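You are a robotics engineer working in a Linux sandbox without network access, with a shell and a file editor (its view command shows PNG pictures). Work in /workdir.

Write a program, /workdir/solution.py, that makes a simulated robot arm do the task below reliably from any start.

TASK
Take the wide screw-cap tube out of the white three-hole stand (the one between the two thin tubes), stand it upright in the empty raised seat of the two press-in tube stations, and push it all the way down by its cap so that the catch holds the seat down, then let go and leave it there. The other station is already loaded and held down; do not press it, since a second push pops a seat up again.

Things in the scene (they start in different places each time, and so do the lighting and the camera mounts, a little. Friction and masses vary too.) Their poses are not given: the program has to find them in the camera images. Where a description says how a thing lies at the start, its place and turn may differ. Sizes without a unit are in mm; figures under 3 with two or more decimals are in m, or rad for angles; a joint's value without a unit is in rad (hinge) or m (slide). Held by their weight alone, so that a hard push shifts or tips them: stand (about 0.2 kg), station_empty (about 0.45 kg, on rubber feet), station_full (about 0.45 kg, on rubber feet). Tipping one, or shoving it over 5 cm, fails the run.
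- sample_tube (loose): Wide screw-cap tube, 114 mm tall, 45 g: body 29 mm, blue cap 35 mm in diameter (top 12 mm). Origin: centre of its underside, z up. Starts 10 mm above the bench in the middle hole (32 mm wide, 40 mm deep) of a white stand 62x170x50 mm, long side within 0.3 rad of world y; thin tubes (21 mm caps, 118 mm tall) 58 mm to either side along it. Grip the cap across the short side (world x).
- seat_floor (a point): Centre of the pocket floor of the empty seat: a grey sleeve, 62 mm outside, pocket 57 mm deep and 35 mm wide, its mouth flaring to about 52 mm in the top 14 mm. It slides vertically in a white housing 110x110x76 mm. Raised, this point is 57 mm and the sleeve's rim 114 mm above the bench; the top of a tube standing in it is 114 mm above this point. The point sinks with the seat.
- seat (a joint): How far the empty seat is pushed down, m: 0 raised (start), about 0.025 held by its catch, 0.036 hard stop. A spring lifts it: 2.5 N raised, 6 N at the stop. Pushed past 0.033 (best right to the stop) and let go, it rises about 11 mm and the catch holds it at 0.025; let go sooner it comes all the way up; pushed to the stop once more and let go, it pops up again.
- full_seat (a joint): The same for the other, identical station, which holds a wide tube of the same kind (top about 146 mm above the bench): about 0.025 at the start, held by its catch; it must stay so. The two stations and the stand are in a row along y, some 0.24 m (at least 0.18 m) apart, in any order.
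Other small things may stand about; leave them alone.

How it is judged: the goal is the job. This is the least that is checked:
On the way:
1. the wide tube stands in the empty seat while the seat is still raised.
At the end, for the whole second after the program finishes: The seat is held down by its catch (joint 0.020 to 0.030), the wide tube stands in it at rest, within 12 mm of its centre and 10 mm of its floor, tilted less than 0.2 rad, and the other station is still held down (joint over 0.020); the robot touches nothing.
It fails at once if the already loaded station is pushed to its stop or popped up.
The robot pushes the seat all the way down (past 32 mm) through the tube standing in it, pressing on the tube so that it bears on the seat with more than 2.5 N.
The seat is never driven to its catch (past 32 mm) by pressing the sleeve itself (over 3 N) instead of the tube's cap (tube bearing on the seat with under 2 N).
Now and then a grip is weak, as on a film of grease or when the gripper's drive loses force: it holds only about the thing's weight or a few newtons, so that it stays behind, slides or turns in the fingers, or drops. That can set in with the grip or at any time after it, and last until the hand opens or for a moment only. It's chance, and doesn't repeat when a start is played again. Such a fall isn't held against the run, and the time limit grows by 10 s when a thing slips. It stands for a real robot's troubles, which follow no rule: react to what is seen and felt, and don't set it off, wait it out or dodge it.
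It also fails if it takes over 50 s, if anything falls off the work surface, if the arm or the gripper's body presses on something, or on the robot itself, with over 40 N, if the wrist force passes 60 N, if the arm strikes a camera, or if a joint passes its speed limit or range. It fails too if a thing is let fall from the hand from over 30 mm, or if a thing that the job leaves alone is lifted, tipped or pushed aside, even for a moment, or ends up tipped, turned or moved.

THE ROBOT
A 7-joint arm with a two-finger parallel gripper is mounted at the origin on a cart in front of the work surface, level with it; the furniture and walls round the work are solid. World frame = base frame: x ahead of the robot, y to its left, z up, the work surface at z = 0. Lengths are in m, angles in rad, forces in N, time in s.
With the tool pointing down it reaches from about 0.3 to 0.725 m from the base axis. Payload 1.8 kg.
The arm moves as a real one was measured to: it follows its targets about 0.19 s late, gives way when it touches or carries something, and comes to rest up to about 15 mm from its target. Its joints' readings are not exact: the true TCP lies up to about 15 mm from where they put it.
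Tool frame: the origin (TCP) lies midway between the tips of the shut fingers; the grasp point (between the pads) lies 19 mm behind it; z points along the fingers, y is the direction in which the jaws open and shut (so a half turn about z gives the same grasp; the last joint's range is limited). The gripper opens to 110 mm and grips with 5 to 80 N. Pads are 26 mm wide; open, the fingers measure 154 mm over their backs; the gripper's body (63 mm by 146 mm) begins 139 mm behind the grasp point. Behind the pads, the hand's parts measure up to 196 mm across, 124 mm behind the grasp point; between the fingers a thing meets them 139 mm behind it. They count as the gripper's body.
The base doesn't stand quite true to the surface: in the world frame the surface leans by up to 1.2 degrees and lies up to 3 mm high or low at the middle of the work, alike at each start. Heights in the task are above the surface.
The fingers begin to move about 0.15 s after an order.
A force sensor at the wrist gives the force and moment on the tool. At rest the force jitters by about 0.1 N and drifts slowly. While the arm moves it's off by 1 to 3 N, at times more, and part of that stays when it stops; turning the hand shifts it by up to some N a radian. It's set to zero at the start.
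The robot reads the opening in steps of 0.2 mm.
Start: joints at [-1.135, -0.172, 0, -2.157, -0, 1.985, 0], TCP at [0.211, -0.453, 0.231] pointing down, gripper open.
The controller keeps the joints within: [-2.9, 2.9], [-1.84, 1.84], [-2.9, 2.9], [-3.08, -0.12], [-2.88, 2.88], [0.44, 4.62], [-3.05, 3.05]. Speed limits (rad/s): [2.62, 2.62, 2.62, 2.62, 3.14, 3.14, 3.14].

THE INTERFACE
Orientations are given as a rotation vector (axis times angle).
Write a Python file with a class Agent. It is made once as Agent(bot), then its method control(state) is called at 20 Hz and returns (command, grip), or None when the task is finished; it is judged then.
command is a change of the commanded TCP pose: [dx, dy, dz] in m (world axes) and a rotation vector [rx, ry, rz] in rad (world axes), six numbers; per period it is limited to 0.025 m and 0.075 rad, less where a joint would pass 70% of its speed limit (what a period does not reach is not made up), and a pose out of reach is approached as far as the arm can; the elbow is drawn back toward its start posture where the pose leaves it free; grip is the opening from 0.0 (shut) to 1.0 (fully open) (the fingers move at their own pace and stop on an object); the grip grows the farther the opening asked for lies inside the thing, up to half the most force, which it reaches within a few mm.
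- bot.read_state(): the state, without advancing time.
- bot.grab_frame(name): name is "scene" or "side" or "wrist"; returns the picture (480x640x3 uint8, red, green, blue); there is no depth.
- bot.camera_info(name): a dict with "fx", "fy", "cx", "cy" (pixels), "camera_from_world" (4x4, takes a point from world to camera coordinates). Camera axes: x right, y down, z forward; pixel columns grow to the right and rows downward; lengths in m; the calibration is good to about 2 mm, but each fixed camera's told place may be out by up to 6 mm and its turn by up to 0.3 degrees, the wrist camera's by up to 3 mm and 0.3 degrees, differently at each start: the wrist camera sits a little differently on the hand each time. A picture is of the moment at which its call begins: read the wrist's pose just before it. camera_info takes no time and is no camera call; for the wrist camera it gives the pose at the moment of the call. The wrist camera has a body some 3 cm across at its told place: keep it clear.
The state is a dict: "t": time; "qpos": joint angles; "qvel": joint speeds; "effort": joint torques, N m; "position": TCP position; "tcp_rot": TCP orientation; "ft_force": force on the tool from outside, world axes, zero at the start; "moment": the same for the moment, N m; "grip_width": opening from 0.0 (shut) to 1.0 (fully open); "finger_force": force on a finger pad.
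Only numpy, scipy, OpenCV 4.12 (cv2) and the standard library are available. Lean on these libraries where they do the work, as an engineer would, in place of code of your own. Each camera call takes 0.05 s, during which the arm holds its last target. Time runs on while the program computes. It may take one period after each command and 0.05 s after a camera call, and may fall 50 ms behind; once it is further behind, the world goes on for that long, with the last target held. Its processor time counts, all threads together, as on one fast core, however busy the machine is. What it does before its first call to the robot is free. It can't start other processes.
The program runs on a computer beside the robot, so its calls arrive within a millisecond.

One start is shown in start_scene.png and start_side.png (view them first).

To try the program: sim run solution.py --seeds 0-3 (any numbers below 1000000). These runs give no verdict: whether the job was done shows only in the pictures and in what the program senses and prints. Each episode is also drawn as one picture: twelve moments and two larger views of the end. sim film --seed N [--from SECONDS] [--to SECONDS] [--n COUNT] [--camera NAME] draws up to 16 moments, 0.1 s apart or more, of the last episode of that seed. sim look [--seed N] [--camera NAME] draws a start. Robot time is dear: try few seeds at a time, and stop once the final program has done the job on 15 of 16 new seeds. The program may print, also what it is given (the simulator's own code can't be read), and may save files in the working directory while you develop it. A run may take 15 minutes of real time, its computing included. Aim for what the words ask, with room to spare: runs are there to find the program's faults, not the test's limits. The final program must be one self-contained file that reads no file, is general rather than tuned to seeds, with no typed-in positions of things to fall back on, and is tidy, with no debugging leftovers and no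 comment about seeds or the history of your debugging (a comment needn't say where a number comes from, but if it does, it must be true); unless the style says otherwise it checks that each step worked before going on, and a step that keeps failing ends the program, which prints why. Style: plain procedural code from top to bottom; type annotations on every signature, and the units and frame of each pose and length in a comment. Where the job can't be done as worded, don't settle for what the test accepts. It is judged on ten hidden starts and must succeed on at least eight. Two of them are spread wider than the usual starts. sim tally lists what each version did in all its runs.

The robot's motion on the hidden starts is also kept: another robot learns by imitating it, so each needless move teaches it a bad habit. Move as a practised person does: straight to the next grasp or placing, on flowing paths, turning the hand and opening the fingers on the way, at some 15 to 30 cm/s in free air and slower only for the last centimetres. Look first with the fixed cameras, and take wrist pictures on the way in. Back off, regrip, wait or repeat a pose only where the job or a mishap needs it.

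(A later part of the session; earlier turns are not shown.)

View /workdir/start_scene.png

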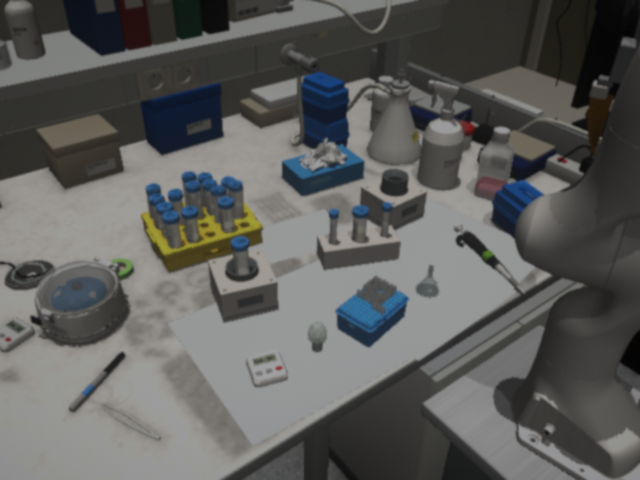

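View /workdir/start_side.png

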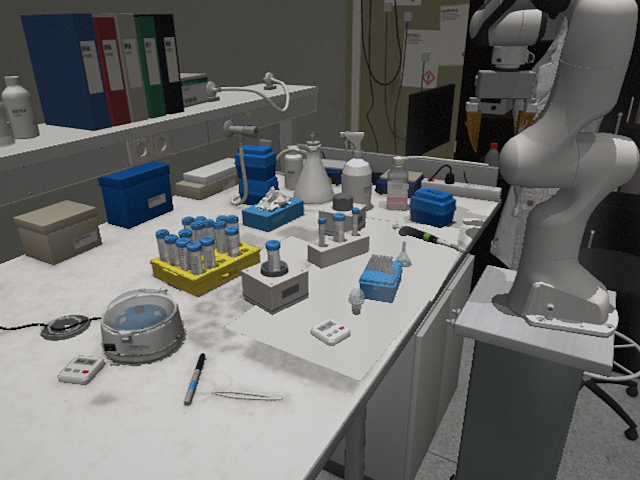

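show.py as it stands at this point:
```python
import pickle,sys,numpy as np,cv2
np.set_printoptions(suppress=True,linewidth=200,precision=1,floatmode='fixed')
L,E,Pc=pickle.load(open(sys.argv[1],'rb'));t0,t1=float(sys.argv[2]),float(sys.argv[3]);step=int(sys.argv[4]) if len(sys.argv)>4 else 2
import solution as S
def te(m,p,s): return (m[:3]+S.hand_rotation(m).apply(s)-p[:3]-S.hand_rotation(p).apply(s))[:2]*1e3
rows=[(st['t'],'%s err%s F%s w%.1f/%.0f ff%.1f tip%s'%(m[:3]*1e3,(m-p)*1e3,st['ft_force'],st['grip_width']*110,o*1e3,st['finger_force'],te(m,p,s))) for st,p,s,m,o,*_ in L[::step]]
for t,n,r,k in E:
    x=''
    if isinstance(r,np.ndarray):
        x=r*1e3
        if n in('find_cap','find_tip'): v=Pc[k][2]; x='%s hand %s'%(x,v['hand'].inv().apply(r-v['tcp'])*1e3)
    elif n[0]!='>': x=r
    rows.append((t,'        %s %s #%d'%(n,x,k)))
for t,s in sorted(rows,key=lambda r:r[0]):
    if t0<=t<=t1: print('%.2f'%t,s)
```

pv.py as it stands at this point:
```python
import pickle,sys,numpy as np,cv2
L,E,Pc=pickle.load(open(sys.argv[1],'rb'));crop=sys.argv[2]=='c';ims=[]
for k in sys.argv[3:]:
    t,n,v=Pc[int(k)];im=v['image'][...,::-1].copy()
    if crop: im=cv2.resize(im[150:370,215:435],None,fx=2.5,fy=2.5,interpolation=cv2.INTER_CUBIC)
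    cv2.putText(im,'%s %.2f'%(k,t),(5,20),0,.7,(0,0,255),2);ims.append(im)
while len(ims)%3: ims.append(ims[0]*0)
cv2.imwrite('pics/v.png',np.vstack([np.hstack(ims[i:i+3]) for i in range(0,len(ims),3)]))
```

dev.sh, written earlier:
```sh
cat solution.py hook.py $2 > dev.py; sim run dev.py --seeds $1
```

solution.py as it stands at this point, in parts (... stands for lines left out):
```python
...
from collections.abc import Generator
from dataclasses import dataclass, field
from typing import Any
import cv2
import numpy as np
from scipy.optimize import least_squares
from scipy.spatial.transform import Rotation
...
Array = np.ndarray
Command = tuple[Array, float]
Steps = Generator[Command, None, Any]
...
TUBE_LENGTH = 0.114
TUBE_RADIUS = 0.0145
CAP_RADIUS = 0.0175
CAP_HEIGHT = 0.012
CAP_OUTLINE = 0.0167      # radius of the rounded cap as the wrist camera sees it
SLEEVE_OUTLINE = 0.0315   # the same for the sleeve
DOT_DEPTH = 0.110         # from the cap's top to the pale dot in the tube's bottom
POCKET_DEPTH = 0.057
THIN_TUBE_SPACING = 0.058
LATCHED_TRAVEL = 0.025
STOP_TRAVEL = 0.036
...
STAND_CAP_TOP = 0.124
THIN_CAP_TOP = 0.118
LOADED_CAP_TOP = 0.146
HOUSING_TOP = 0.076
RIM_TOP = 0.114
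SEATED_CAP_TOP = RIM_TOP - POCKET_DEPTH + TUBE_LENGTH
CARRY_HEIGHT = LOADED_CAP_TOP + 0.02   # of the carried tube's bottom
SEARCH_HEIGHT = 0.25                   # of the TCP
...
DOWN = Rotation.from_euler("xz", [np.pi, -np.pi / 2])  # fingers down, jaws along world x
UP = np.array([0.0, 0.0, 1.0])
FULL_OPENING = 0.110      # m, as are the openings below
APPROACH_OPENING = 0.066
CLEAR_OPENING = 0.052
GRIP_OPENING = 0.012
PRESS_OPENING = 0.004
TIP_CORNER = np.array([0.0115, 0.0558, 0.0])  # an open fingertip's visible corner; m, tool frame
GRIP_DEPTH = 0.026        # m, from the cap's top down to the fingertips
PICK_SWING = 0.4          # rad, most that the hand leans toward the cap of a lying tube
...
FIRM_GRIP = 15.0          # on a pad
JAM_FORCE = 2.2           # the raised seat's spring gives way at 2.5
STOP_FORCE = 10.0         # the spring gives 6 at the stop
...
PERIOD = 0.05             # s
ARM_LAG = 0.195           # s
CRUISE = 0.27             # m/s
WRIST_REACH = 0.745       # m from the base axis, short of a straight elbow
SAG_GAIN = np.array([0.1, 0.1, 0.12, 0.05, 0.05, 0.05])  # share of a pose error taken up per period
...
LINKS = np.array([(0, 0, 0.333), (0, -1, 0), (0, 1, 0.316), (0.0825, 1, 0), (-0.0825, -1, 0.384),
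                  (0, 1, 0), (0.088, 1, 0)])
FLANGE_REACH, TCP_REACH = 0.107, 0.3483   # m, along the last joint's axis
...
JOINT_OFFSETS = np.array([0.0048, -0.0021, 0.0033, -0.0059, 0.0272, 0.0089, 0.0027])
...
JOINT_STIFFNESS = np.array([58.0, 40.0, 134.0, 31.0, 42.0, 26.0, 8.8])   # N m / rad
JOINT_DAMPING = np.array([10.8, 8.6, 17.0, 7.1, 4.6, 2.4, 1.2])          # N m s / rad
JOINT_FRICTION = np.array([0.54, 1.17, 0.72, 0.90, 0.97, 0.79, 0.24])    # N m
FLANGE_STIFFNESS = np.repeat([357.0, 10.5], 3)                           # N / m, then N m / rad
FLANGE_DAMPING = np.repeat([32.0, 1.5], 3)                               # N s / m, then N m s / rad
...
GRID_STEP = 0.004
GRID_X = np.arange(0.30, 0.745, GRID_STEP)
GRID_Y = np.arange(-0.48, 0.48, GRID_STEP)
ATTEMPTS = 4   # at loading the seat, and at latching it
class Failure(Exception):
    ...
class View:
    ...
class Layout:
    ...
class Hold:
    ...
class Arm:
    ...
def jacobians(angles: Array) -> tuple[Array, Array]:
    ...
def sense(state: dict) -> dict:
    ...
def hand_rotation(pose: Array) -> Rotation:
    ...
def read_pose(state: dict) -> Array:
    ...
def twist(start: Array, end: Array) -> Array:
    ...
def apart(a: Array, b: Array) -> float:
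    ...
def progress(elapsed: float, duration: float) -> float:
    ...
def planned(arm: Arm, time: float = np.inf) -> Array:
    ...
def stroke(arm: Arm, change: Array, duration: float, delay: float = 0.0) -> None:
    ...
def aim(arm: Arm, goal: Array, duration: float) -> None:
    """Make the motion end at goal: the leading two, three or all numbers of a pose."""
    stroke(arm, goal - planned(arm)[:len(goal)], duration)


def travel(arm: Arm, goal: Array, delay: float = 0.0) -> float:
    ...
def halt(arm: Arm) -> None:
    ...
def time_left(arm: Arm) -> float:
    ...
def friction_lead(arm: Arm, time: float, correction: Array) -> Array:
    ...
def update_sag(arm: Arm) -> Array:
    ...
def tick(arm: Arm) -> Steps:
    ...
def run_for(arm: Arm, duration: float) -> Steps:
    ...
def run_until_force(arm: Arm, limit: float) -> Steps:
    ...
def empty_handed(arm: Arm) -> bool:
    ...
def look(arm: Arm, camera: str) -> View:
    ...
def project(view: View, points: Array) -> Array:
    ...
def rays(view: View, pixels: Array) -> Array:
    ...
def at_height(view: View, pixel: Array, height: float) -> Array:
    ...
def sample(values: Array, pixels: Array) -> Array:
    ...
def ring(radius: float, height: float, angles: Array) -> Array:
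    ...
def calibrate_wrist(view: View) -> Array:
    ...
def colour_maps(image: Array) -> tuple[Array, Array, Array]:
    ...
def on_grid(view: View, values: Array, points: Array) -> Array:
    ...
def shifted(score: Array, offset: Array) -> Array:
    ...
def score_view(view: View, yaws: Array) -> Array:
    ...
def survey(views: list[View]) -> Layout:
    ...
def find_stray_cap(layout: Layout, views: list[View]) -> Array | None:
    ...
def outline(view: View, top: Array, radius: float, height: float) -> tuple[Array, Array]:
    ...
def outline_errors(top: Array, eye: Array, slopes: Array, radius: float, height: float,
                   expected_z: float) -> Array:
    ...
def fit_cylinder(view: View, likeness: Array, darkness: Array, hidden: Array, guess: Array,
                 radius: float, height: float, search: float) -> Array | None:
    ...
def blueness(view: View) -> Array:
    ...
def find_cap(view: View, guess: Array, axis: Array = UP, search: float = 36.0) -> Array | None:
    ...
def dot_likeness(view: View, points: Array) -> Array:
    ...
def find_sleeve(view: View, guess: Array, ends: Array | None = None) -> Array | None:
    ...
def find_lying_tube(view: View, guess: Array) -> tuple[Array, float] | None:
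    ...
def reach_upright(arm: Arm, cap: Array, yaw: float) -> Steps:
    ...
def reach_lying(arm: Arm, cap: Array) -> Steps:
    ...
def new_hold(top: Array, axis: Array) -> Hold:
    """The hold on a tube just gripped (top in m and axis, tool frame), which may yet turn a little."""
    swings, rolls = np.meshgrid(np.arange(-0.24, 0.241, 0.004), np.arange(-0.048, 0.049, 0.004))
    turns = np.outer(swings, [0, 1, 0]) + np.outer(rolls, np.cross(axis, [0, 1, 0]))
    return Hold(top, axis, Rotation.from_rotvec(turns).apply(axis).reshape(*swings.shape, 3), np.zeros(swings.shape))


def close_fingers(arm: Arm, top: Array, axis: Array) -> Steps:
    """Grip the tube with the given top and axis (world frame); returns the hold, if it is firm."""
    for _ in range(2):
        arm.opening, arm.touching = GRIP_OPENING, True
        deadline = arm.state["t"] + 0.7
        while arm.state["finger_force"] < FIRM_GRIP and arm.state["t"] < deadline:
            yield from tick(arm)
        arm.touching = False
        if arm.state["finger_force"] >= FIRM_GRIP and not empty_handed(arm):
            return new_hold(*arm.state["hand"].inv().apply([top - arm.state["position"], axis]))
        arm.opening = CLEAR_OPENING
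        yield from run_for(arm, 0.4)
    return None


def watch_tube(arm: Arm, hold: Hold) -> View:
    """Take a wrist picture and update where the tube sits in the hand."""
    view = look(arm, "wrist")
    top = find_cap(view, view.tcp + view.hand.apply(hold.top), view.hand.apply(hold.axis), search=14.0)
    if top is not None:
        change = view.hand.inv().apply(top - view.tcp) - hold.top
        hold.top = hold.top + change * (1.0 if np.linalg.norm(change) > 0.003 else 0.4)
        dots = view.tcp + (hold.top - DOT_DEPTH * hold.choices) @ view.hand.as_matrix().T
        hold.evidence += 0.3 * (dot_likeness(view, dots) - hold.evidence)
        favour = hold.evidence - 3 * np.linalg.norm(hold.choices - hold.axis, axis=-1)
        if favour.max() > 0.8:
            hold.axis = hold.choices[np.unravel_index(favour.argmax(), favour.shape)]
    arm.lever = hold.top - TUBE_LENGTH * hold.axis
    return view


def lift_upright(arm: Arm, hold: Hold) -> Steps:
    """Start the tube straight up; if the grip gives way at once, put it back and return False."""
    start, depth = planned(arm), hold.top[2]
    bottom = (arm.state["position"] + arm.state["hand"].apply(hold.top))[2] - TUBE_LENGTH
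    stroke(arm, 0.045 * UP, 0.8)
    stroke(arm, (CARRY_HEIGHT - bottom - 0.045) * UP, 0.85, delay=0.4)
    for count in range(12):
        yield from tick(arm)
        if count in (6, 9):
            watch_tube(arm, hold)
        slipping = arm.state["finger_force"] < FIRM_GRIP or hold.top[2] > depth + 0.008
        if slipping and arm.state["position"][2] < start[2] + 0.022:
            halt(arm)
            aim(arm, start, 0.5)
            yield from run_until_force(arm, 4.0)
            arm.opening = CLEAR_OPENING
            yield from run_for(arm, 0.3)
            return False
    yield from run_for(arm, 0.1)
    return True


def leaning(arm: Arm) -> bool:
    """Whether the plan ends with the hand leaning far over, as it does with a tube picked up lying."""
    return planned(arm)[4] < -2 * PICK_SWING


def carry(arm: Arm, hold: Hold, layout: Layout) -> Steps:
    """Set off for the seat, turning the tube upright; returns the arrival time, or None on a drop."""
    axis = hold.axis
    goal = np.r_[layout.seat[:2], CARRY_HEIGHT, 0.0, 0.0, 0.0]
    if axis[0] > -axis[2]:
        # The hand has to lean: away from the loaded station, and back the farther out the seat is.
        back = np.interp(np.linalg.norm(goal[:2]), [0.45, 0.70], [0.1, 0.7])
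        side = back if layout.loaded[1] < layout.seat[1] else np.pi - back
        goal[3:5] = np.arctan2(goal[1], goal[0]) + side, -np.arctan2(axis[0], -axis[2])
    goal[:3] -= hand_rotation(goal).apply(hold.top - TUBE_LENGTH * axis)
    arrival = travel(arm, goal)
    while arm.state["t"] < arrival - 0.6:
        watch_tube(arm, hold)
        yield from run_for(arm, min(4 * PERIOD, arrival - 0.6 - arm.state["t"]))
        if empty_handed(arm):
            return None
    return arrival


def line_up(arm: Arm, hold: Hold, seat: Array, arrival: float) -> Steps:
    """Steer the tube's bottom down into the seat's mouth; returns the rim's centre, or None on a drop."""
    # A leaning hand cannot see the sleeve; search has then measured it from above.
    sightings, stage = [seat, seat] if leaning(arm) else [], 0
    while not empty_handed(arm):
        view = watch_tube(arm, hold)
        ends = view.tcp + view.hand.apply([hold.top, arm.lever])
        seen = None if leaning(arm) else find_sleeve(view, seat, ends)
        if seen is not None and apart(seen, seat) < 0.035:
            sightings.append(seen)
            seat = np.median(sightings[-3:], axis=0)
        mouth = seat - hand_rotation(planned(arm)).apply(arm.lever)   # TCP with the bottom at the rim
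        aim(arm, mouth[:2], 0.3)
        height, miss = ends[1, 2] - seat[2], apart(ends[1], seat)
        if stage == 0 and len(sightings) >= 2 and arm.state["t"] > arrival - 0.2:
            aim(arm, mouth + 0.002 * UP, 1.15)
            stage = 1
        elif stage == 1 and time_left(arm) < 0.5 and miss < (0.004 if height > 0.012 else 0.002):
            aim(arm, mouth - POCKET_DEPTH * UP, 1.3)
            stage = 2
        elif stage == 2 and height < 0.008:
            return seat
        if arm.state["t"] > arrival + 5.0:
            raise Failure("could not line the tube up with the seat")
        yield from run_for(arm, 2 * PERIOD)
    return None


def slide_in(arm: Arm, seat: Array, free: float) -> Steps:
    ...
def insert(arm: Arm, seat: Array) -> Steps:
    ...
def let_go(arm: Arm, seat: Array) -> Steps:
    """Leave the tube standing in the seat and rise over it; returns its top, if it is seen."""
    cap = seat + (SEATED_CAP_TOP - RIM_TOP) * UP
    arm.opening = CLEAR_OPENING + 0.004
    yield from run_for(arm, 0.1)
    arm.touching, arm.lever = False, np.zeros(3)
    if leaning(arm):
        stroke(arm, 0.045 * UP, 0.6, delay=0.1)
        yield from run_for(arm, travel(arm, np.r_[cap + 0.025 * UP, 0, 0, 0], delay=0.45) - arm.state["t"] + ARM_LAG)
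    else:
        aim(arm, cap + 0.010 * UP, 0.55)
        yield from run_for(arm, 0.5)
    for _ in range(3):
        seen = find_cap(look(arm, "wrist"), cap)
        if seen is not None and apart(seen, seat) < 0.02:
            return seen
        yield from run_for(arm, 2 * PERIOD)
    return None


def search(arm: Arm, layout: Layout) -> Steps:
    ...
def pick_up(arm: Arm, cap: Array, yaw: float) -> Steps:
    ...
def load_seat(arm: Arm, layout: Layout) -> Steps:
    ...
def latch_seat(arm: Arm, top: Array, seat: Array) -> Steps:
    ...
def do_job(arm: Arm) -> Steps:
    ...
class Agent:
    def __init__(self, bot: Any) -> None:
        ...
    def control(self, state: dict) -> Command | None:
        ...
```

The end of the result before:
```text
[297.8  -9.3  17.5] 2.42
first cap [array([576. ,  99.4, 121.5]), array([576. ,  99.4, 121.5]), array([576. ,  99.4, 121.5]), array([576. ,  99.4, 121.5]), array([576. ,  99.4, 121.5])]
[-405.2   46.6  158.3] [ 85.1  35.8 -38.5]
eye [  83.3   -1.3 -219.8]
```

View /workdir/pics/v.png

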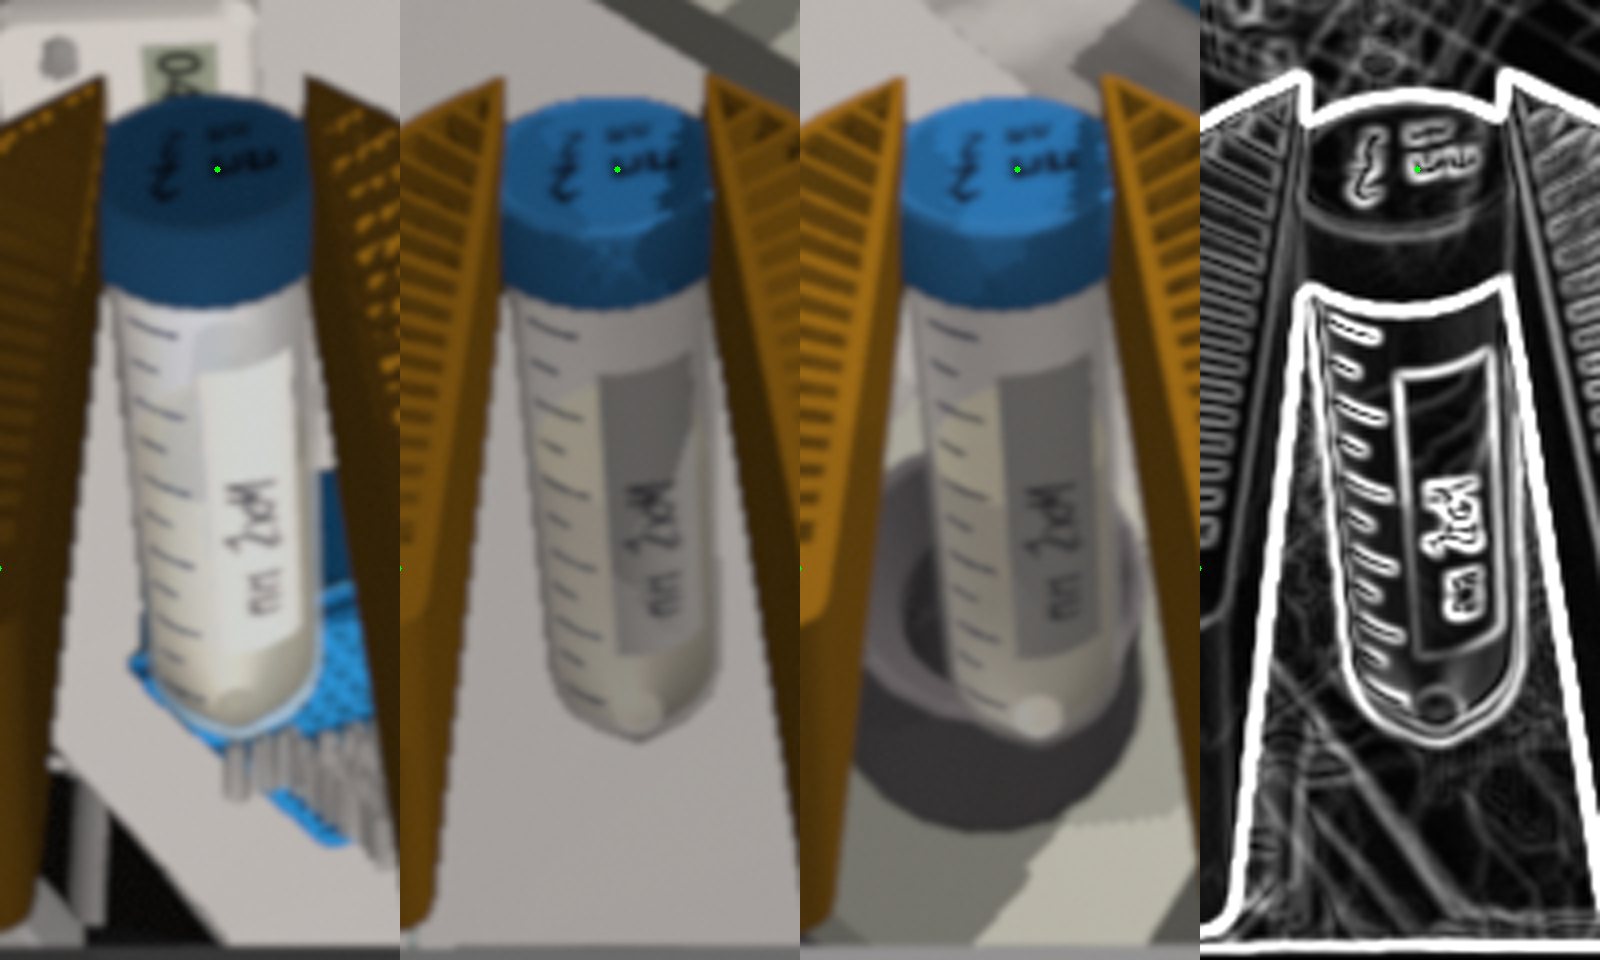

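```bash
cd /workdir && sed -i "s/find_lying_tube'\]\[-1\]/find_lying_tube'][1]/" tipm.py && cat >> tipm.py <<'E'
for tp in(top,np.array([-.0044,.0002,.0059])):
    H=S.new_hold(tp,ax)
    for k in range(22,46):
        v=V[k];dots=v.tcp+(tp-S.DOT_DEPTH*H.choices)@v.hand.as_matrix().T
        l=S.dot_likeness(v,dots);H.evidence+=.3*(l-H.evidence)
        i=np.unravel_index(H.evidence.argmax(),l.shape)
        if k%3==0: print(k,'%.2f %.2f'%(l.max(),H.evidence.max()),i,H.choices[i]*100,(tp-.114*H.choices[i])*1e3,S.project(v,dots[i]))
for k in (22,30,45):
  v=V[k]
  for a in (0,.1,.2,.3,-.1):
    d=S.Rotation.from_rotvec([0,a,0]).apply(ax);r=S.find_cap(v,v.tcp+v.hand.apply(top),v.hand.apply(d),14.)
    print(k,a,d*100,None if r is None else v.hand.inv().apply(r-v.tcp)*1e3)
E
python3 tipm.py
```

View /workdir/pics/v.png

```text
[413.1 419.2  17.5] 2.8000000000000003
first cap [array([576. ,  99.4, 121.5]), array([576. ,  99.4, 121.5]), array([576. ,  99.4, 121.5]), array([576. ,  99.4, 121.5]), array([576. ,  99.4, 121.5])]
[  3.    3.6 -11.8] [ 91.3  -1.3 -40.9]
eye [  83.3   -1.3 -219.8]
24 1.16 0.78 (np.int64(12), np.int64(24)) [ 96.2  -1.3 -27.4] [-106.6    5.2   19.4] [327.5 411.2]
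27 1.37 1.03 (np.int64(11), np.int64(99)) [ 83.8  -1.7 -54.6] [-92.5   5.6  50.4] [327.4 368.3]
30 1.26 1.10 (np.int64(14), np.int64(28)) [ 95.8  -0.5 -28.9] [-106.1    4.2   21.2] [326.2 409. ]
33 2.71 1.55 (np.int64(12), np.int64(13)) [ 97.3  -1.3 -23.1] [-107.9    5.2   14.6] [327.8 417.5]
36 2.69 2.21 (np.int64(11), np.int64(13)) [ 97.3  -1.7 -23.1] [-107.9    5.6   14.6] [328.3 417.4]
39 2.70 2.53 (np.int64(11), np.int64(13)) [ 97.3  -1.7 -23.1] [-107.9    5.6   14.6] [328.4 417.5]
42 2.74 2.61 (np.int64(11), np.int64(13)) [ 97.3  -1.7 -23.1] [-107.9    5.6   14.6] [328.3 417.5]
45 2.60 2.59 (np.int64(11), np.int64(13)) [ 97.3  -1.7 -23.1] [-107.9    5.6   14.6] [328.4 417.5]
24 1.16 0.77 (np.int64(3), np.int64(9)) [ 97.6  -4.9 -21.5] [-115.6    5.8   30.4] [327.8 411.4]
27 1.40 1.03 (np.int64(2), np.int64(90)) [ 85.6  -5.3 -51.5] [-102.     6.3   64.6] [327.6 368.6]
30 1.12 1.11 (np.int64(5), np.int64(14)) [ 97.2  -4.1 -23.5] [-115.2    4.9   32.6] [326.6 408.9]
33 1.36 0.99 (np.int64(4), np.int64(0)) [ 98.3  -4.5 -18. ] [-116.5    5.3   26.4] [327.4 416.1]
36 1.34 1.28 (np.int64(3), np.int64(0)) [ 98.3  -4.9 -18. ] [-116.4    5.8   26.4] [327.9 416. ]
39 1.39 1.32 (np.int64(3), np.int64(0)) [ 98.3  -4.9 -18. ] [-116.4    5.8   26.4] [328.  416.1]
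42 1.32 1.34 (np.int64(3), np.int64(0)) [ 98.3  -4.9 -18. ] [-116.4    5.8   26.4] [327.9 416.1]
45 1.51 1.42 (np.int64(3), np.int64(0)) [ 98.3  -4.9 -18. ] [-116.4    5.8   26.4] [327.9 416.1]
22 0 [ 91.3  -1.3 -40.9] None
22 0.1 [ 86.8  -1.3 -49.8] None
22 0.2 [ 81.3  -1.3 -58.2] None
22 0.3 [ 75.1  -1.3 -66. ] None
22 -0.1 [ 94.9  -1.3 -31.6] [ 0.  -0.1 -3.4]
30 0 [ 91.3  -1.3 -40.9] [-5.5  0.5  8.2]
30 0.1 [ 86.8  -1.3 -49.8] None
30 0.2 [ 81.3  -1.3 -58.2] None
30 0.3 [ 75.1  -1.3 -66. ] None
30 -0.1 [ 94.9  -1.3 -31.6] [-1.5  0.1 -0.5]
45 0 [ 91.3  -1.3 -40.9] [-5.6  0.4  8.3]
45 0.1 [ 86.8  -1.3 -49.8] None
45 0.2 [ 81.3  -1.3 -58.2] None
45 0.3 [ 75.1  -1.3 -66. ] None
45 -0.1 [ 94.9  -1.3 -31.6] [-1.8  0.4  0.3]
```

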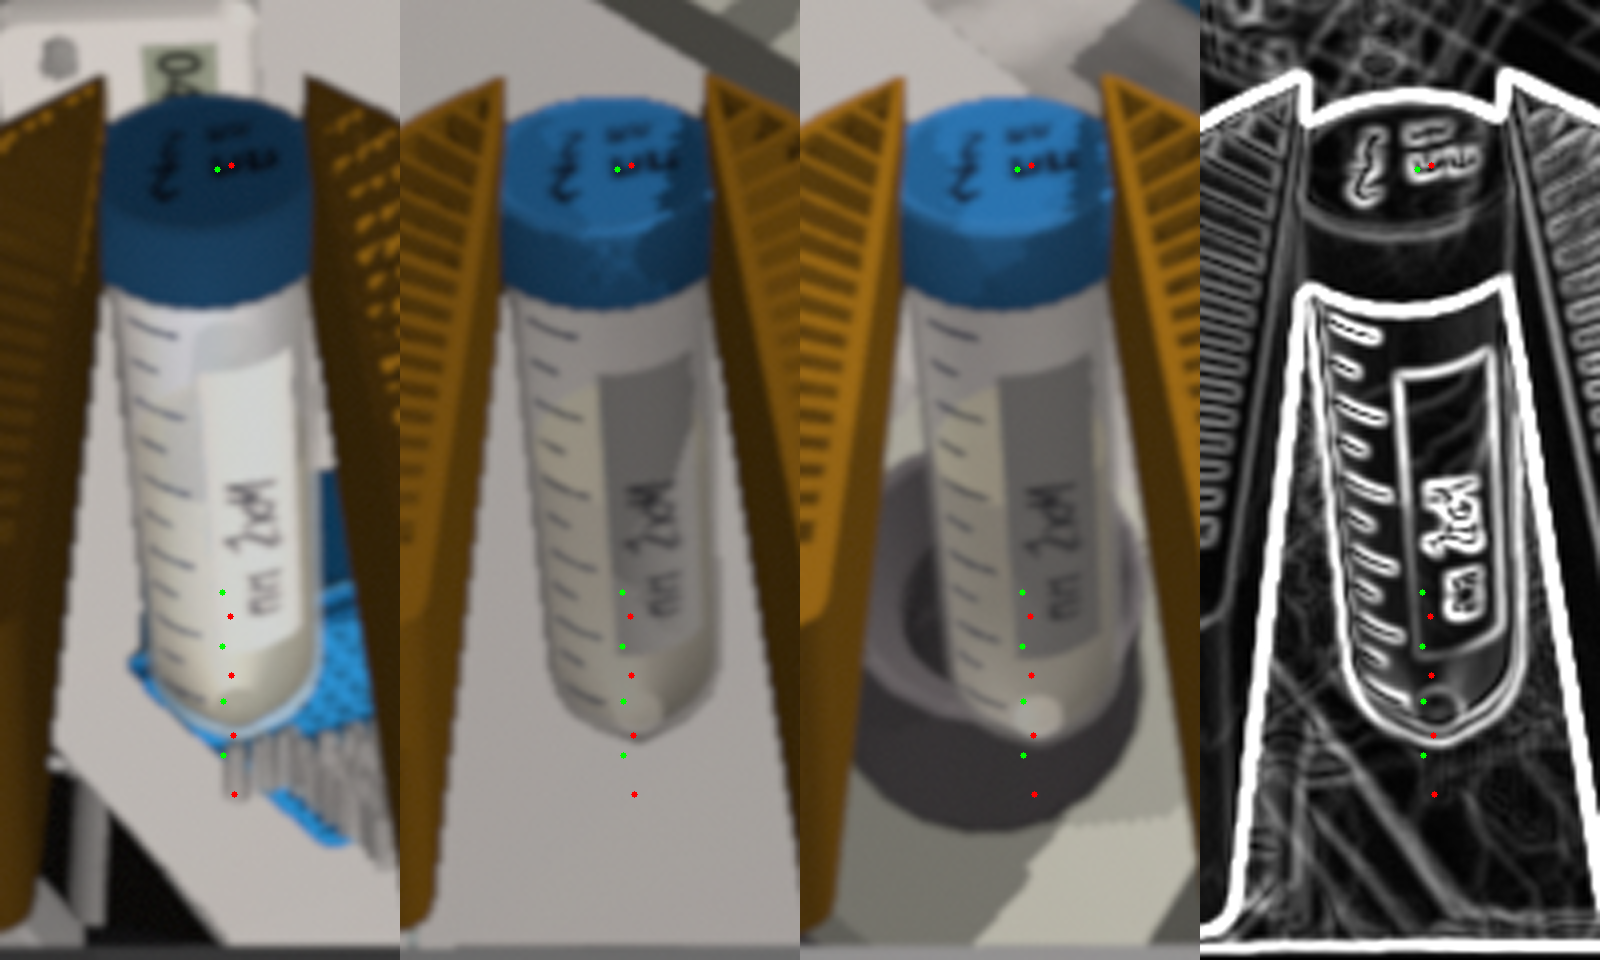

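```bash
cd /workdir && python3 - <<'E'
s=open('solution.py').read()
old=s[s.index('def watch_tube('):s.index('def lift_upright(')]
new='''def crosswise(hold: Hold) -> bool:
    """Whether the tube lies across the fingers, as it does when picked up from the bench."""
    return hold.axis[0] > -hold.axis[2]


def watch_tube(arm: Arm, hold: Hold) -> View:
    """Take a wrist picture and update where the tube sits in the hand."""
    view, top = look(arm, "wrist"), None
    # Seen from the side, the cap can only be measured once the dot has given the tube's axis.
    if not crosswise(hold) or hold.evidence.max() > 1.5:
        top = find_cap(view, view.tcp + view.hand.apply(hold.top), view.hand.apply(hold.axis), search=14.0)
    if top is not None:
        change = view.hand.inv().apply(top - view.tcp) - hold.top
        hold.top = hold.top + change * (1.0 if np.linalg.norm(change) > 0.003 else 0.4)
    if top is not None or crosswise(hold):
        dots = view.tcp + (hold.top - DOT_DEPTH * hold.choices) @ view.hand.as_matrix().T
        hold.evidence += 0.3 * (dot_likeness(view, dots) - hold.evidence)
        favour = hold.evidence - 3 * np.linalg.norm(hold.choices - hold.axis, axis=-1)
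        if favour.max() > 0.8:
            hold.axis = hold.choices[np.unravel_index(favour.argmax(), favour.shape)]
    arm.lever = hold.top - TUBE_LENGTH * hold.axis
    return view


'''
s=s.replace(old,new)
open('solution.py','w').write(s)
E
cat > tipm2.py <<'E'
import pickle,numpy as np,cv2,solution as S,types
np.set_printoptions(suppress=True,precision=1,linewidth=200)
L,E,Pc=pickle.load(open('data/lay1.pkl','rb'))
V=[S.View(**p[2]) for p in Pc]
H=S.new_hold(np.array([3,0,-11.8])/1e3,np.array([.913,-.013,-.409]));arm=types.SimpleNamespace()
seat=np.array([512.6,-234.5,115.6])/1e3
for k in range(22,46):
    S.look=lambda a,c:V[k]
    v=S.watch_tube(arm,H);ends=v.tcp+v.hand.apply([H.top,arm.lever])
    r=S.find_sleeve(v,seat,ends) if k>35 else None
    print(k,'%.2f'%H.evidence.max(),H.top*1e3,H.axis*100,arm.lever*1e3,(ends[1]-seat)*1e3,None if r is None else (r-seat)*1e3)
E
python3 tipm2.py
```

```text
22 0.36 [  3.    0.  -11.8] [ 91.3  -1.3 -40.9] [-101.1    1.5   34.8] [-136.3  553.3   32.2] None
23 0.61 [  3.    0.  -11.8] [ 91.3  -1.3 -40.9] [-101.1    1.5   34.8] [-136.2  552.    75.8] None
24 0.77 [  3.    0.  -11.8] [ 91.3  -1.3 -40.9] [-101.1    1.5   34.8] [-132.8  534.9   89.1] None
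25 0.89 [  3.    0.  -11.8] [ 91.3  -1.3 -40.9] [-101.1    1.5   34.8] [-116.4  485.7   85.3] None
26 0.96 [  3.    0.  -11.8] [ 91.3  -1.3 -40.9] [-101.1    1.5   34.8] [-103.9  415.6   80.9] None
27 1.01 [  3.    0.  -11.8] [ 91.3  -1.3 -40.9] [-101.1    1.5   34.8] [-103.8  346.8   63.5] None
28 1.10 [  3.    0.  -11.8] [ 91.3  -1.3 -40.9] [-101.1    1.5   34.8] [-98.3 288.3  50.6] None
29 1.21 [  3.    0.  -11.8] [ 95.6  -4.1 -29.3] [-106.     4.7   21.6] [-89.2 225.1  54.3] None
30 1.10 [  3.    0.  -11.8] [ 95.7  -4.1 -28.9] [-106.1    4.7   21.1] [-74.3 172.9  50.4] None
31 0.94 [  3.    0.  -11.8] [ 95.7  -4.1 -28.9] [-106.1    4.7   21.1] [-57.1 120.1  47. ] None
32 1.14 [  3.    0.  -11.8] [ 97.2  -4.9 -23.1] [-107.8    5.6   14.5] [-54.4 102.8  51.5] None
33 1.55 [  3.    0.  -11.8] [ 97.3  -4.9 -22.7] [-107.9    5.6   14.1] [-47.3  72.7  52.8] None
34 1.86 [  2.9  -0.1 -11.1] [ 97.3  -4.9 -22.7] [-108.     5.4   14.8] [-36.3  49.3  54.2] None
35 1.98 [  2.8  -0.2 -10.5] [ 97.3  -4.9 -22.7] [-108.1    5.4   15.4] [-26.3  11.8  54.4] None
36 2.08 [  2.8  -0.2 -10.3] [ 97.4  -5.3 -22.3] [-108.3    5.8   15.2] [-21.3 -26.3  54.2] [-0.9  2.6 -1. ]
37 2.18 [  2.9  -0.2 -10.4] [ 97.4  -5.3 -22.3] [-108.1    5.8   15. ] [-18.4 -38.5  51.9] None
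38 2.35 [  3.   -0.2 -10.6] [ 97.4  -5.3 -22.3] [-108.     5.8   14.8] [-16.4 -34.7  50.8] None
39 2.47 [  3.1  -0.3 -10.6] [ 97.4  -5.3 -22.3] [-108.     5.7   14.8] [-14.9 -30.2  49.3] [-0.5  2.4 -0.8]
40 2.50 [  3.   -0.3 -10.5] [ 97.4  -5.3 -22.3] [-108.     5.7   14.9] [-14.3 -27.1  44.1] [-4.1 -0.7 11. ]
41 2.50 [  3.   -0.3 -10.4] [ 97.4  -5.3 -22.3] [-108.1    5.7   15. ] [-16.4 -27.1  35.1] [-1.2  2.   0.7]
42 2.50 [  3.   -0.3 -10.4] [ 97.4  -5.3 -22.3] [-108.1    5.7   15. ] [-19.3 -28.5  26.2] None
43 2.50 [  3.   -0.3 -10.4] [ 97.4  -5.3 -22.3] [-108.     5.7   15. ] [-21.7 -29.4  19.8] None
44 2.51 [  3.   -0.3 -10.4] [ 97.4  -5.3 -22.3] [-108.     5.7   15. ] [-23.  -29.8  17.4] None
45 2.53 [  3.   -0.3 -10.5] [ 97.4  -5.3 -22.3] [-108.     5.7   15. ] [-23.  -30.3  17.2] None
```

```bash
cd /workdir && python3 - <<'E'
s=open('solution.py').read()
old=s[s.index('def leaning('):s.index('def carry(')]
new='''def upright_swing(hold: Hold) -> float:
    """The hand's swing (rad) that turns a crosswise tube upright, short of a level hand."""
    return max(-np.arctan2(hold.axis[0], -hold.axis[2]), -1.4)


'''
s=s.replace(old,new)
s=s.replace('''    axis = hold.axis
    goal = np.r_[layout.seat[:2], CARRY_HEIGHT, 0.0, 0.0, 0.0]
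    if axis[0] > -axis[2]:
''','''    goal = np.r_[layout.seat[:2], CARRY_HEIGHT, 0.0, 0.0, 0.0]
    if crosswise(hold):
''')
s=s.replace('''side, -np.arctan2(axis[0], -axis[2])
    goal[:3] -= hand_rotation(goal).apply(hold.top - TUBE_LENGTH * axis)''','''side, upright_swing(hold)
    goal[:3] -= hand_rotation(goal).apply(hold.top - TUBE_LENGTH * hold.axis)''')
s=s.replace('''    # A leaning hand cannot see the sleeve; search has then measured it from above.
    sightings, stage = [seat, seat] if leaning(arm) else [], 0
''','''    # A leaning hand sees little of the sleeve; search has then measured it from above.
    sightings = [seat, seat] if crosswise(hold) else []
    stage = "over"
''')
s=s.replace('''        seen = None if leaning(arm) else find_sleeve(view, seat, ends)
''','''        seen = find_sleeve(view, seat, ends)
''')
s=s.replace('''        mouth = seat - hand''','''        if crosswise(hold):
            aim(arm, np.r_[planned(arm)[:4], upright_swing(hold)], 0.6)
        mouth = seat - hand''')
s=s.replace('stage == 0 and','stage == "over" and').replace('stage = 1\n','stage = "to the rim"\n').replace('stage == 1 and','stage == "to the rim" and').replace('stage = 2\n','stage = "in"\n').replace('stage == 2 and','stage == "in" and')
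s=s.replace('''    if leaning(arm):
        stroke(arm, 0.045 * UP, 0.6, delay=0.1)
        yield from run_for(arm, travel(arm, np.r_[cap + 0.025 * UP, 0, 0, 0], delay=0.45) - arm.state["t"] + ARM_LAG)
''','''    if planned(arm)[4] < -PICK_SWING:   # a leaning hand clears the cap before it turns down again
        stroke(arm, 0.045 * UP, 0.6, delay=0.1)
        arrival = travel(arm, np.r_[cap + 0.025 * UP, 0.0, 0.0, 0.0], delay=0.45)
        yield from run_for(arm, arrival - arm.state["t"] + ARM_LAG)
''')
s=s.replace('"""Make the motion end at goal: the leading two, three or all numbers of a pose."""','"""Make the motion end at goal: the leading numbers of a pose."""')
s=s.replace('''            return new_hold(*arm.state["hand"].inv().apply([top - arm.state["position"], axis]))''','''            return new_hold(*arm.state["hand"].inv().apply([top - arm.state["position"], axis]))''')
s=s.replace('''    return Hold(top, axis, Rotation.from_rotvec(turns).apply(axis).reshape(*swings.shape, 3), np.zeros(swings.shape))''','''    choices = Rotation.from_rotvec(turns).apply(axis).reshape(*swings.shape, 3)
    return Hold(top * [1, 0, 1], axis, choices, np.zeros(swings.shape))   # the fingers centre the cap''')
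open('solution.py','w').write(s)
E
grep -n leaning solution.py; sh dev.sh 25 sab_lay.py | python3 summ.py; sim tally | tail -2
```

```text
718:    # A leaning hand sees little of the sleeve; search has then measured it from above.
788:    if planned(arm)[4] < -PICK_SWING:   # a leaning hand clears the cap before it turns down again
seed 25: ran 34.88 s 0.13 s of it while the program computed
   {wrist_N: 5.92 joint_speed: 0.49}
    lay 2.305723060611558 0.45
    10.2 s: the tube is not in the hand; looking for it
    Stopped: could not line the tube up with the seat
    runs/2502114142.pkl t=33.5 [0.2 reach_upright 4.2 close_fingers 4.5 lift_upright 10.2 search 15.4 reach_lying 22.1 ruf 24.4 close_fingers 25.6 carry 27.9 line_up]
      cap [ -1.5   0.3 -30.4] [  3.3  -0.1 -11.1] lever [-107.9    1.9   14.1] ff 0.2..40.0 miss ['cap', 'sleeve', 'sleeve', 'cap', 'sleeve', 'sleeve', 'sleeve', 'sleeve', 'sleeve', 'sleeve', 'sleeve', 'sleeve', 'sleeve', 'sleeve', 'sleeve', 'sleeve', 'sleeve', 'sleeve', 'sleeve', 'sleeve', 'sleeve', 'sleeve', 'sleeve', 'sleeve', 'sleeve', 'sleeve', 'sleeve', 'sleeve', 'sleeve', 'sleeve', 'sleeve', 'sleeve', 'sleeve', 'sleeve', 'sleeve', 'sleeve', 'sleeve', 'sleeve', 'sleeve']
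1 run
version 19, dev.py: 1 runs, on seeds 25; peak wrist force 6 N, highest fall 25 mm, largest shift of a thing to be left alone 0 mm
The program as it stands hasn't run.
```

```bash
cd /workdir && python3 show.py runs/2502114142.pkl 27 34 3 | grep -v None| cut -c1-190; python3 pv.py runs/2502114142.pkl f 36 42 50
```

View /workdir/pics/v.png

```text
27.10 [460.5 129.8 226.5] err[ 0.6 -1.3 -3.9 -9.9 27.5  2.2] F[ 0.7 -0.6  0.9] w30.5/12 ff40.0 tip[-1.0 -2.5]
27.30 [467.0  77.4 232.1] err[ -1.6  -0.7  -4.4 -10.1  19.7   4.3] F[0.4 0.8 0.5] w30.5/12 ff40.0 tip[-3.0 -1.7]
27.50 [476.0  25.4 239.6] err[-1.3  0.3 -3.1 -9.2  9.5  7.7] F[-2.5 -1.7 -1.5] w30.5/12 ff40.0 tip[-2.0 -0.3]
27.70 [485.0 -25.0 246.1] err[-0.9  2.7 -2.7 -7.8 -1.3 11.4] F[-0.8 -1.4 -0.1] w30.5/12 ff40.0 tip[-0.8  2.7]
27.85 [491.7 -63.4 251.2] err[-0.7  4.1 -2.3 -6.2  1.8 20.5] F[-0.1 -0.6  0.8] w30.5/12 ff40.0 tip[-0.4  3.4]
27.90         >line_up  #31
28.15 [ 504.4 -132.4  264.2] err[-1.0 14.5  1.4  1.5 34.2 14.9] F[-0.9  2.6  0.2] w30.5/12 ff40.0 tip[-2.9 11.4]
28.35 [ 514.3 -185.8  269.5] err[ 4.0  9.2  0.8  3.2 38.2 20.5] F[-0.5 -0.5 -1.2] w30.5/12 ff40.0 tip[1.6 6.2]
28.40         find_cap [ 509.0 -190.8  277.4] hand [  3.0  -0.1 -10.3] #35
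28.55         find_cap [ 511.7 -225.7  278.4] hand [  2.9   0.0 -10.1] #36
28.55         find_sleeve [ 512.1 -231.4  111.9] #36
28.60 [ 522.3 -231.0  274.4] err[  5.4  -6.7   2.3   2.9 -10.4  38.3] F[-1.1 -1.5  1.7] w30.5/12 ff40.0 tip[ 6.6 -6.5]
28.70         find_cap [ 517.7 -237.3  281.5] hand [  3.1  -0.1 -10.5] #37
28.80 [ 526.3 -230.5  269.1] err[ 7.4 -4.3 -1.0 10.9 36.2 40.2] F[-0.3 -0.4  0.2] w30.5/12 ff40.0 tip[ 5.2 -7.6]
28.85         find_cap [ 519.6 -236.3  275.5] hand [  3.0  -0.1 -10.5] #38
29.00         find_cap [ 517.0 -238.7  264.0] hand [  3.3  -0.1 -11.1] #39
29.05 [ 523.5 -232.5  253.0] err[  5.0  -5.9  -4.1 -24.3   3.4   6.5] F[ 0.2 -0.6 -1.4] w30.5/12 ff40.0 tip[ 4.6 -6.0]
29.15         find_cap [ 516.1 -238.6  256.9] hand [  3.1  -0.1 -10.7] #40
29.25 [ 522.9 -229.4  245.2] err[  4.7  -3.0   1.1 -23.4 -25.1   0.8] F[ 0.2  0.4 -0.8] w30.5/12 ff40.0 tip[ 6.6 -1.0]
29.30         find_cap [ 515.7 -236.0  250.4] hand [  3.1  -0.1 -10.6] #41
29.45         find_cap [ 514.8 -233.3  242.1] hand [  3.1  -0.0 -10.7] #42
29.50 [ 521.1 -225.4  231.6] err[  2.8   0.8   1.8  -8.2 -11.0   2.6] F[-0.1  0.9 -0.1] w30.5/12 ff40.0 tip[3.7 1.7]
29.60         find_cap [ 513.5 -231.9  234.9] hand [  3.1  -0.1 -10.7] #43
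29.70 [ 519.3 -225.3  225.9] err[ 1.1  1.0 -0.6 -6.5 -4.1  0.9] F[-0.3  0.0 -0.4] w30.5/12 ff40.0 tip[1.4 1.3]
29.75         find_cap [ 512.0 -232.1  231.4] hand [  3.2  -0.1 -10.9] #44
29.90         find_cap [ 511.6 -231.8  230.3] hand [  3.2  -0.1 -10.8] #45
29.95 [ 518.6 -225.0  224.5] err[ 0.4  1.3 -2.0  9.4  0.2 14.3] F[-0.4 -0.3  0.3] w30.5/12 ff40.0 tip[0.6 1.1]
30.05         find_cap [ 511.2 -231.9  230.0] hand [  3.3  -0.2 -11.0] #46
30.15 [ 518.5 -225.1  224.3] err[ 0.2  1.3 -2.2 12.3  1.0 16.8] F[-0.2  0.0  0.1] w30.5/12 ff40.0 tip[0.4 0.9]
30.20         find_cap [ 511.0 -232.0  230.0] hand [  3.4  -0.1 -11.2] #47
30.35         find_cap [ 511.3 -232.5  229.7] hand [  3.3  -0.1 -11.2] #48
30.40 [ 519.0 -226.2  223.8] err[ 0.7  0.1 -2.7  9.2  2.6 17.2] F[-0.4  0.3 -0.0] w30.5/12 ff40.0 tip[ 0.7 -0.3]
30.50         find_cap [ 511.8 -233.2  229.3] hand [  3.3  -0.1 -11.0] #49
30.60 [ 519.3 -226.6  223.8] err[ 0.9 -0.4 -2.7  4.6  3.3 13.9] F[-0.3  0.1  0.3] w30.5/12 ff40.0 tip[ 0.8 -0.8]
30.65         find_cap [ 511.9 -233.3  229.4] hand [  3.2  -0.1 -10.9] #50
30.80         find_cap [ 512.0 -233.3  229.9] hand [  3.3  -0.1 -11.2] #51
30.85 [ 519.5 -226.2  224.3] err[ 1.0 -0.1 -2.1  9.2  3.9 17.6] F[-0.2 -0.0 -0.0] w30.5/12 ff40.0 tip[ 1.0 -0.6]
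30.95         find_cap [ 512.1 -232.9  230.1] hand [  3.4  -0.2 -11.1] #52
31.05 [ 519.4 -225.9  224.3] err[ 1.0  0.3 -2.2 19.8  5.8 26.6] F[-0.3  0.1  0.1] w30.5/12 ff40.0 tip[ 0.9 -0.6]
31.10         find_cap [ 512.0 -232.7  230.0] hand [  3.3  -0.2 -11.0] #53
31.25         find_cap [ 511.9 -232.7  230.0] hand [  3.3  -0.2 -11.1] #54
31.30 [ 519.2 -225.9  224.3] err[ 0.7  0.2 -2.2 29.3  7.8 35.3] F[-0.6  0.3 -0.0] w30.5/12 ff40.0 tip[ 0.6 -1.0]
31.40         find_cap [ 511.7 -232.9  230.2] hand [  3.4  -0.2 -11.2] #55
31.50 [ 519.0 -226.1  224.4] err[ 0.5  0.1 -2.0 28.8  8.7 34.7] F[-0.5  0.3  0.1] w30.5/12 ff40.0 tip[ 0.4 -1.2]
31.55         find_cap [ 511.8 -232.8  230.1] hand [  3.3  -0.1 -10.9] #56
31.70         find_cap [ 511.8 -232.8  230.2] hand [  3.2  -0.1 -10.9] #57
31.75 [ 519.0 -226.0  224.6] err[ 0.5  0.2 -1.8 26.0  9.7 31.5] F[-0.6  0.2 -0.1] w30.5/12 ff40.0 tip[ 0.2 -1.1]
31.85         find_cap [ 511.7 -232.7  230.3] hand [  3.3  -0.2 -11.0] #58
31.95 [ 519.0 -225.9  224.8] err[ 0.5  0.3 -1.6 23.4  9.9 28.5] F[-0.9  0.2 -0.2] w30.5/12 ff40.0 tip[ 0.2 -1.0]
32.00         find_cap [ 511.7 -232.7  230.5] hand [  3.3  -0.2 -11.0] #59
32.15         find_cap [ 511.7 -232.6  230.7] hand [  3.3  -0.2 -11.0] #60
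32.20 [ 519.0 -225.7  225.1] err[ 0.5  0.5 -1.3 20.6  8.8 25.4] F[-0.6  0.0 -0.3] w30.5/12 ff40.0 tip[ 0.3 -0.6]
32.30         find_cap [ 511.7 -232.5  230.9] hand [  3.3  -0.2 -11.0] #61
32.40 [ 519.0 -225.7  225.5] err[ 0.6  0.6 -1.0 19.2  7.7 23.8] F[-0.4  0.2 -0.2] w30.5/12 ff40.0 tip[ 0.3 -0.4]
32.45         find_cap [ 511.7 -232.4  231.1] hand [  3.3  -0.2 -11.0] #62
32.60         find_cap [ 511.7 -232.3  231.3] hand [  3.3  -0.2 -11.0] #63
32.65 [ 519.0 -225.4  225.7] err[ 0.6  0.8 -0.8 17.2  6.4 21.4] F[-0.4  0.2  0.0] w30.5/12 ff40.0 tip[ 0.4 -0.1]
32.75         find_cap [ 511.6 -232.3  231.5] hand [  3.3  -0.1 -11.1] #64
32.85 [ 518.9 -225.4  225.8] err[ 0.5  0.8 -0.6 15.8  5.7 19.8] F[-0.2  0.0  0.2] w30.5/12 ff40.0 tip[0.4 0.1]
32.90         find_cap [ 511.5 -232.3  231.6] hand [  3.4  -0.2 -11.2] #65
33.05         find_cap [ 511.5 -232.3  231.7] hand [  3.4  -0.1 -11.2] #66
33.10 [ 518.9 -225.3  225.9] err[ 0.4  0.9 -0.5 13.8  4.9 17.5] F[-0.3 -0.1  0.1] w30.5/12 ff40.0 tip[0.3 0.2]
33.20         find_cap [ 511.6 -232.1  231.6] hand [  3.3  -0.1 -11.0] #67
33.30 [ 518.8 -225.2  226.0] err[ 0.3  1.0 -0.5 12.6  4.4 15.9] F[-0.4  0.1 -0.0] w30.5/12 ff40.0 tip[0.2 0.4]
33.35         find_cap [ 511.5 -232.1  231.7] hand [  3.3  -0.1 -11.1] #68
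33.50         find_cap [ 511.5 -231.9  231.7] hand [  3.3  -0.1 -11.0] #69
```

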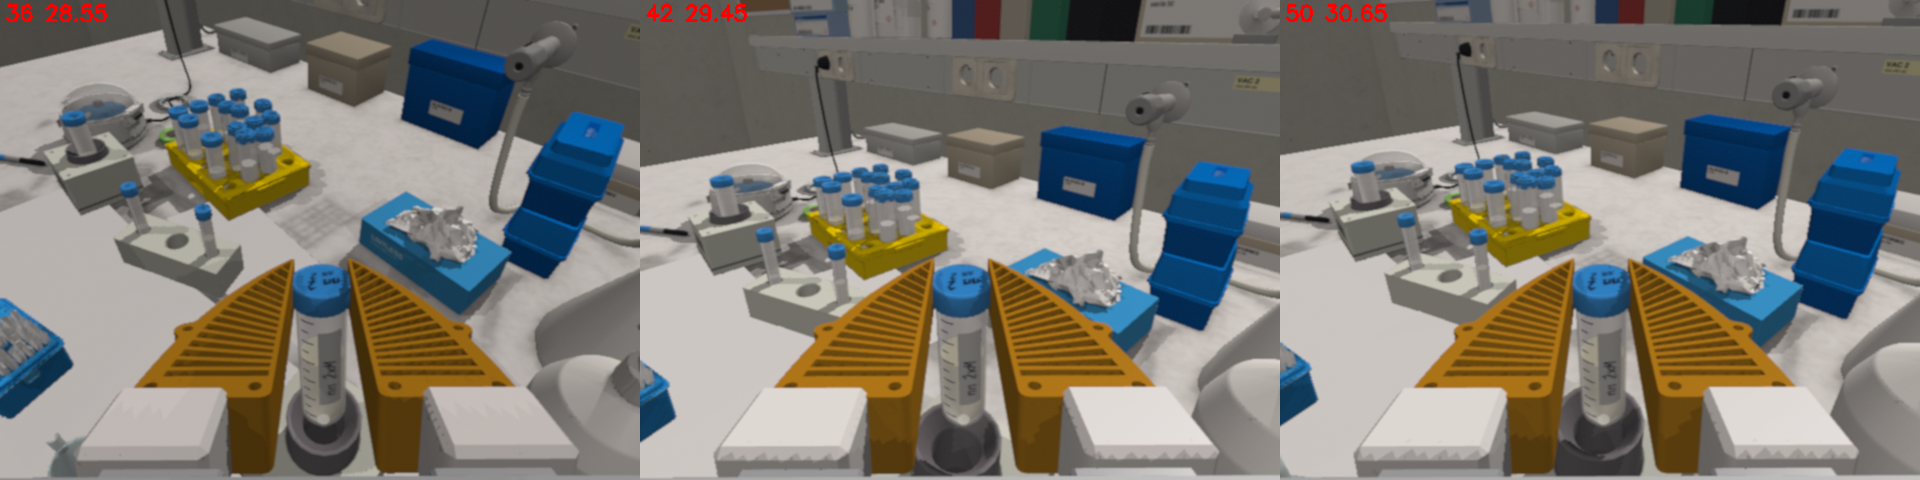

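```bash
cd /workdir && sed -i 's/upright_swing(hold)\], 0.6)/upright_swing(hold)], 0.45)/' solution.py && sh dev.sh 25 sab_lay.py | python3 summ.py | cut -c1-400; sh dev.sh 28-30 sab_drop.py | python3 summ.py | cut -c1-400; sim tally | tail -3
```

```text
seed 25: ran 49.56 s 0.16 s of it while the program computed
   {wrist_N: 18.84 joint_speed: 0.71}
    lay 2.394810185595195 0.45
    10.4 s: the tube is not in the hand; looking for it
    48.2 s: the tube stands in the latched seat
    runs/2627604767.pkl t=48.1 [0.2 reach_upright 4.2 close_fingers 4.5 lift_upright 10.4 search 15.7 reach_lying 22.5 ruf 24.7 close_fingers 25.9 carry 28.2 line_up 30.5 insert 30.7 slide_in 32.0 slide_in 33.6 slide_in 35.3 slide_in 37.0 slide_in 38.6 slide_in 40.2 slide_in 41.7 let_go 45.7 latch_seat 46.3 ruf]
      cap [ -1.8   0.2 -29.4] [  3.2   0.0 -10.9] lever [-108.3    0.6   13.0] ff 0.1..40.0 miss ['cap', 'sleeve', 'sleeve', 'cap', 'sleeve', 'sleeve', 'sleeve', 'sleeve', 'sleeve', 'sleeve', 'sleeve', 'sleeve', 'sleeve', 'sleeve', 'sleeve', 'sleeve', 'sleeve']
      mouth [-0.5 -2.9] [1.9 1.5] Fz -1.4..4.7 end z -53.4 Fend -0.9 caps [ 3.7  0.0 56.2] [ 3.3  0.3 32.7]
1 run
seed 28: ran 15.82 s 0.07 s of it while the program computed
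   {wrist_N: 14.78 joint_speed: 0.33}
    5.8 s: the tube is not in the hand; looking for it
    Stopped: there is no room for the fingers beside the dropped tube
    runs/2679803679.pkl t=14.5 [0.2 reach_upright 3.6 close_fingers 3.8 lift_upright 4.6 carry 5.8 search 8.0 reach_lying 12.5 ruf]
      cap [  1.0   0.3 -29.2] [  0.9   0.2 -29.5] lever [ 3.5 -2.3 84.5] ff 40.1..40.3 miss ['cap', 'cap']
      mouth [ -90.9 -350.2] [ -81.8 -351.8] Fz -0.8..0.1 end z 60.3 Fend -1.0 caps
seed 29: ran 12.51 s 0.06 s of it while the program computed
   {wrist_N: 13.52 joint_speed: 0.32}
    6.1 s: the tube is not in the hand; looking for it
    11.2 s: the tube stands in the latched seat
    runs/2700358862.pkl t=11.2 [0.2 reach_upright 3.6 close_fingers 3.8 lift_upright 4.6 carry 5.2 line_up 6.1 search 8.1 let_go 8.7 latch_seat 9.3 ruf]
      cap [ -1.1   0.3 -32.4] [ -1.3   0.2 -31.9] lever [-0.7  0.2 82.1] ff 40.0..40.0 miss ['sleeve', 'sleeve', 'sleeve', 'sleeve', 'cap', 'cap']
seed 30: ran 10.16 s 0.06 s of it while the program computed
   {wrist_N: 2.77 joint_speed: 0.31}
    6.9 s: the tube is not in the hand; looking for it
    Stopped: the tube has rolled out of reach
    runs/2687124898.pkl t=8.8 [0.2 reach_upright 4.3 close_fingers 4.5 lift_upright 5.3 carry 6.6 line_up 6.9 search 8.9 reach_lying]
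      cap [ -0.8   0.5 -30.8] [ -0.8   0.4 -30.5] lever [-0.5 -1.0 83.5] ff 40.0..40.0 miss ['cap', 'cap']
3 run
version 20, dev.py: 1 runs, on seeds 25; peak wrist force 19 N, highest fall 32 mm, largest shift of a thing to be left alone 0 mm
version 21, dev.py: 3 runs, on seeds 28-30; peak wrist force 15 N, highest fall 142 mm, largest shift of a thing to be left alone 2 mm
The program as it stands hasn't run.
```

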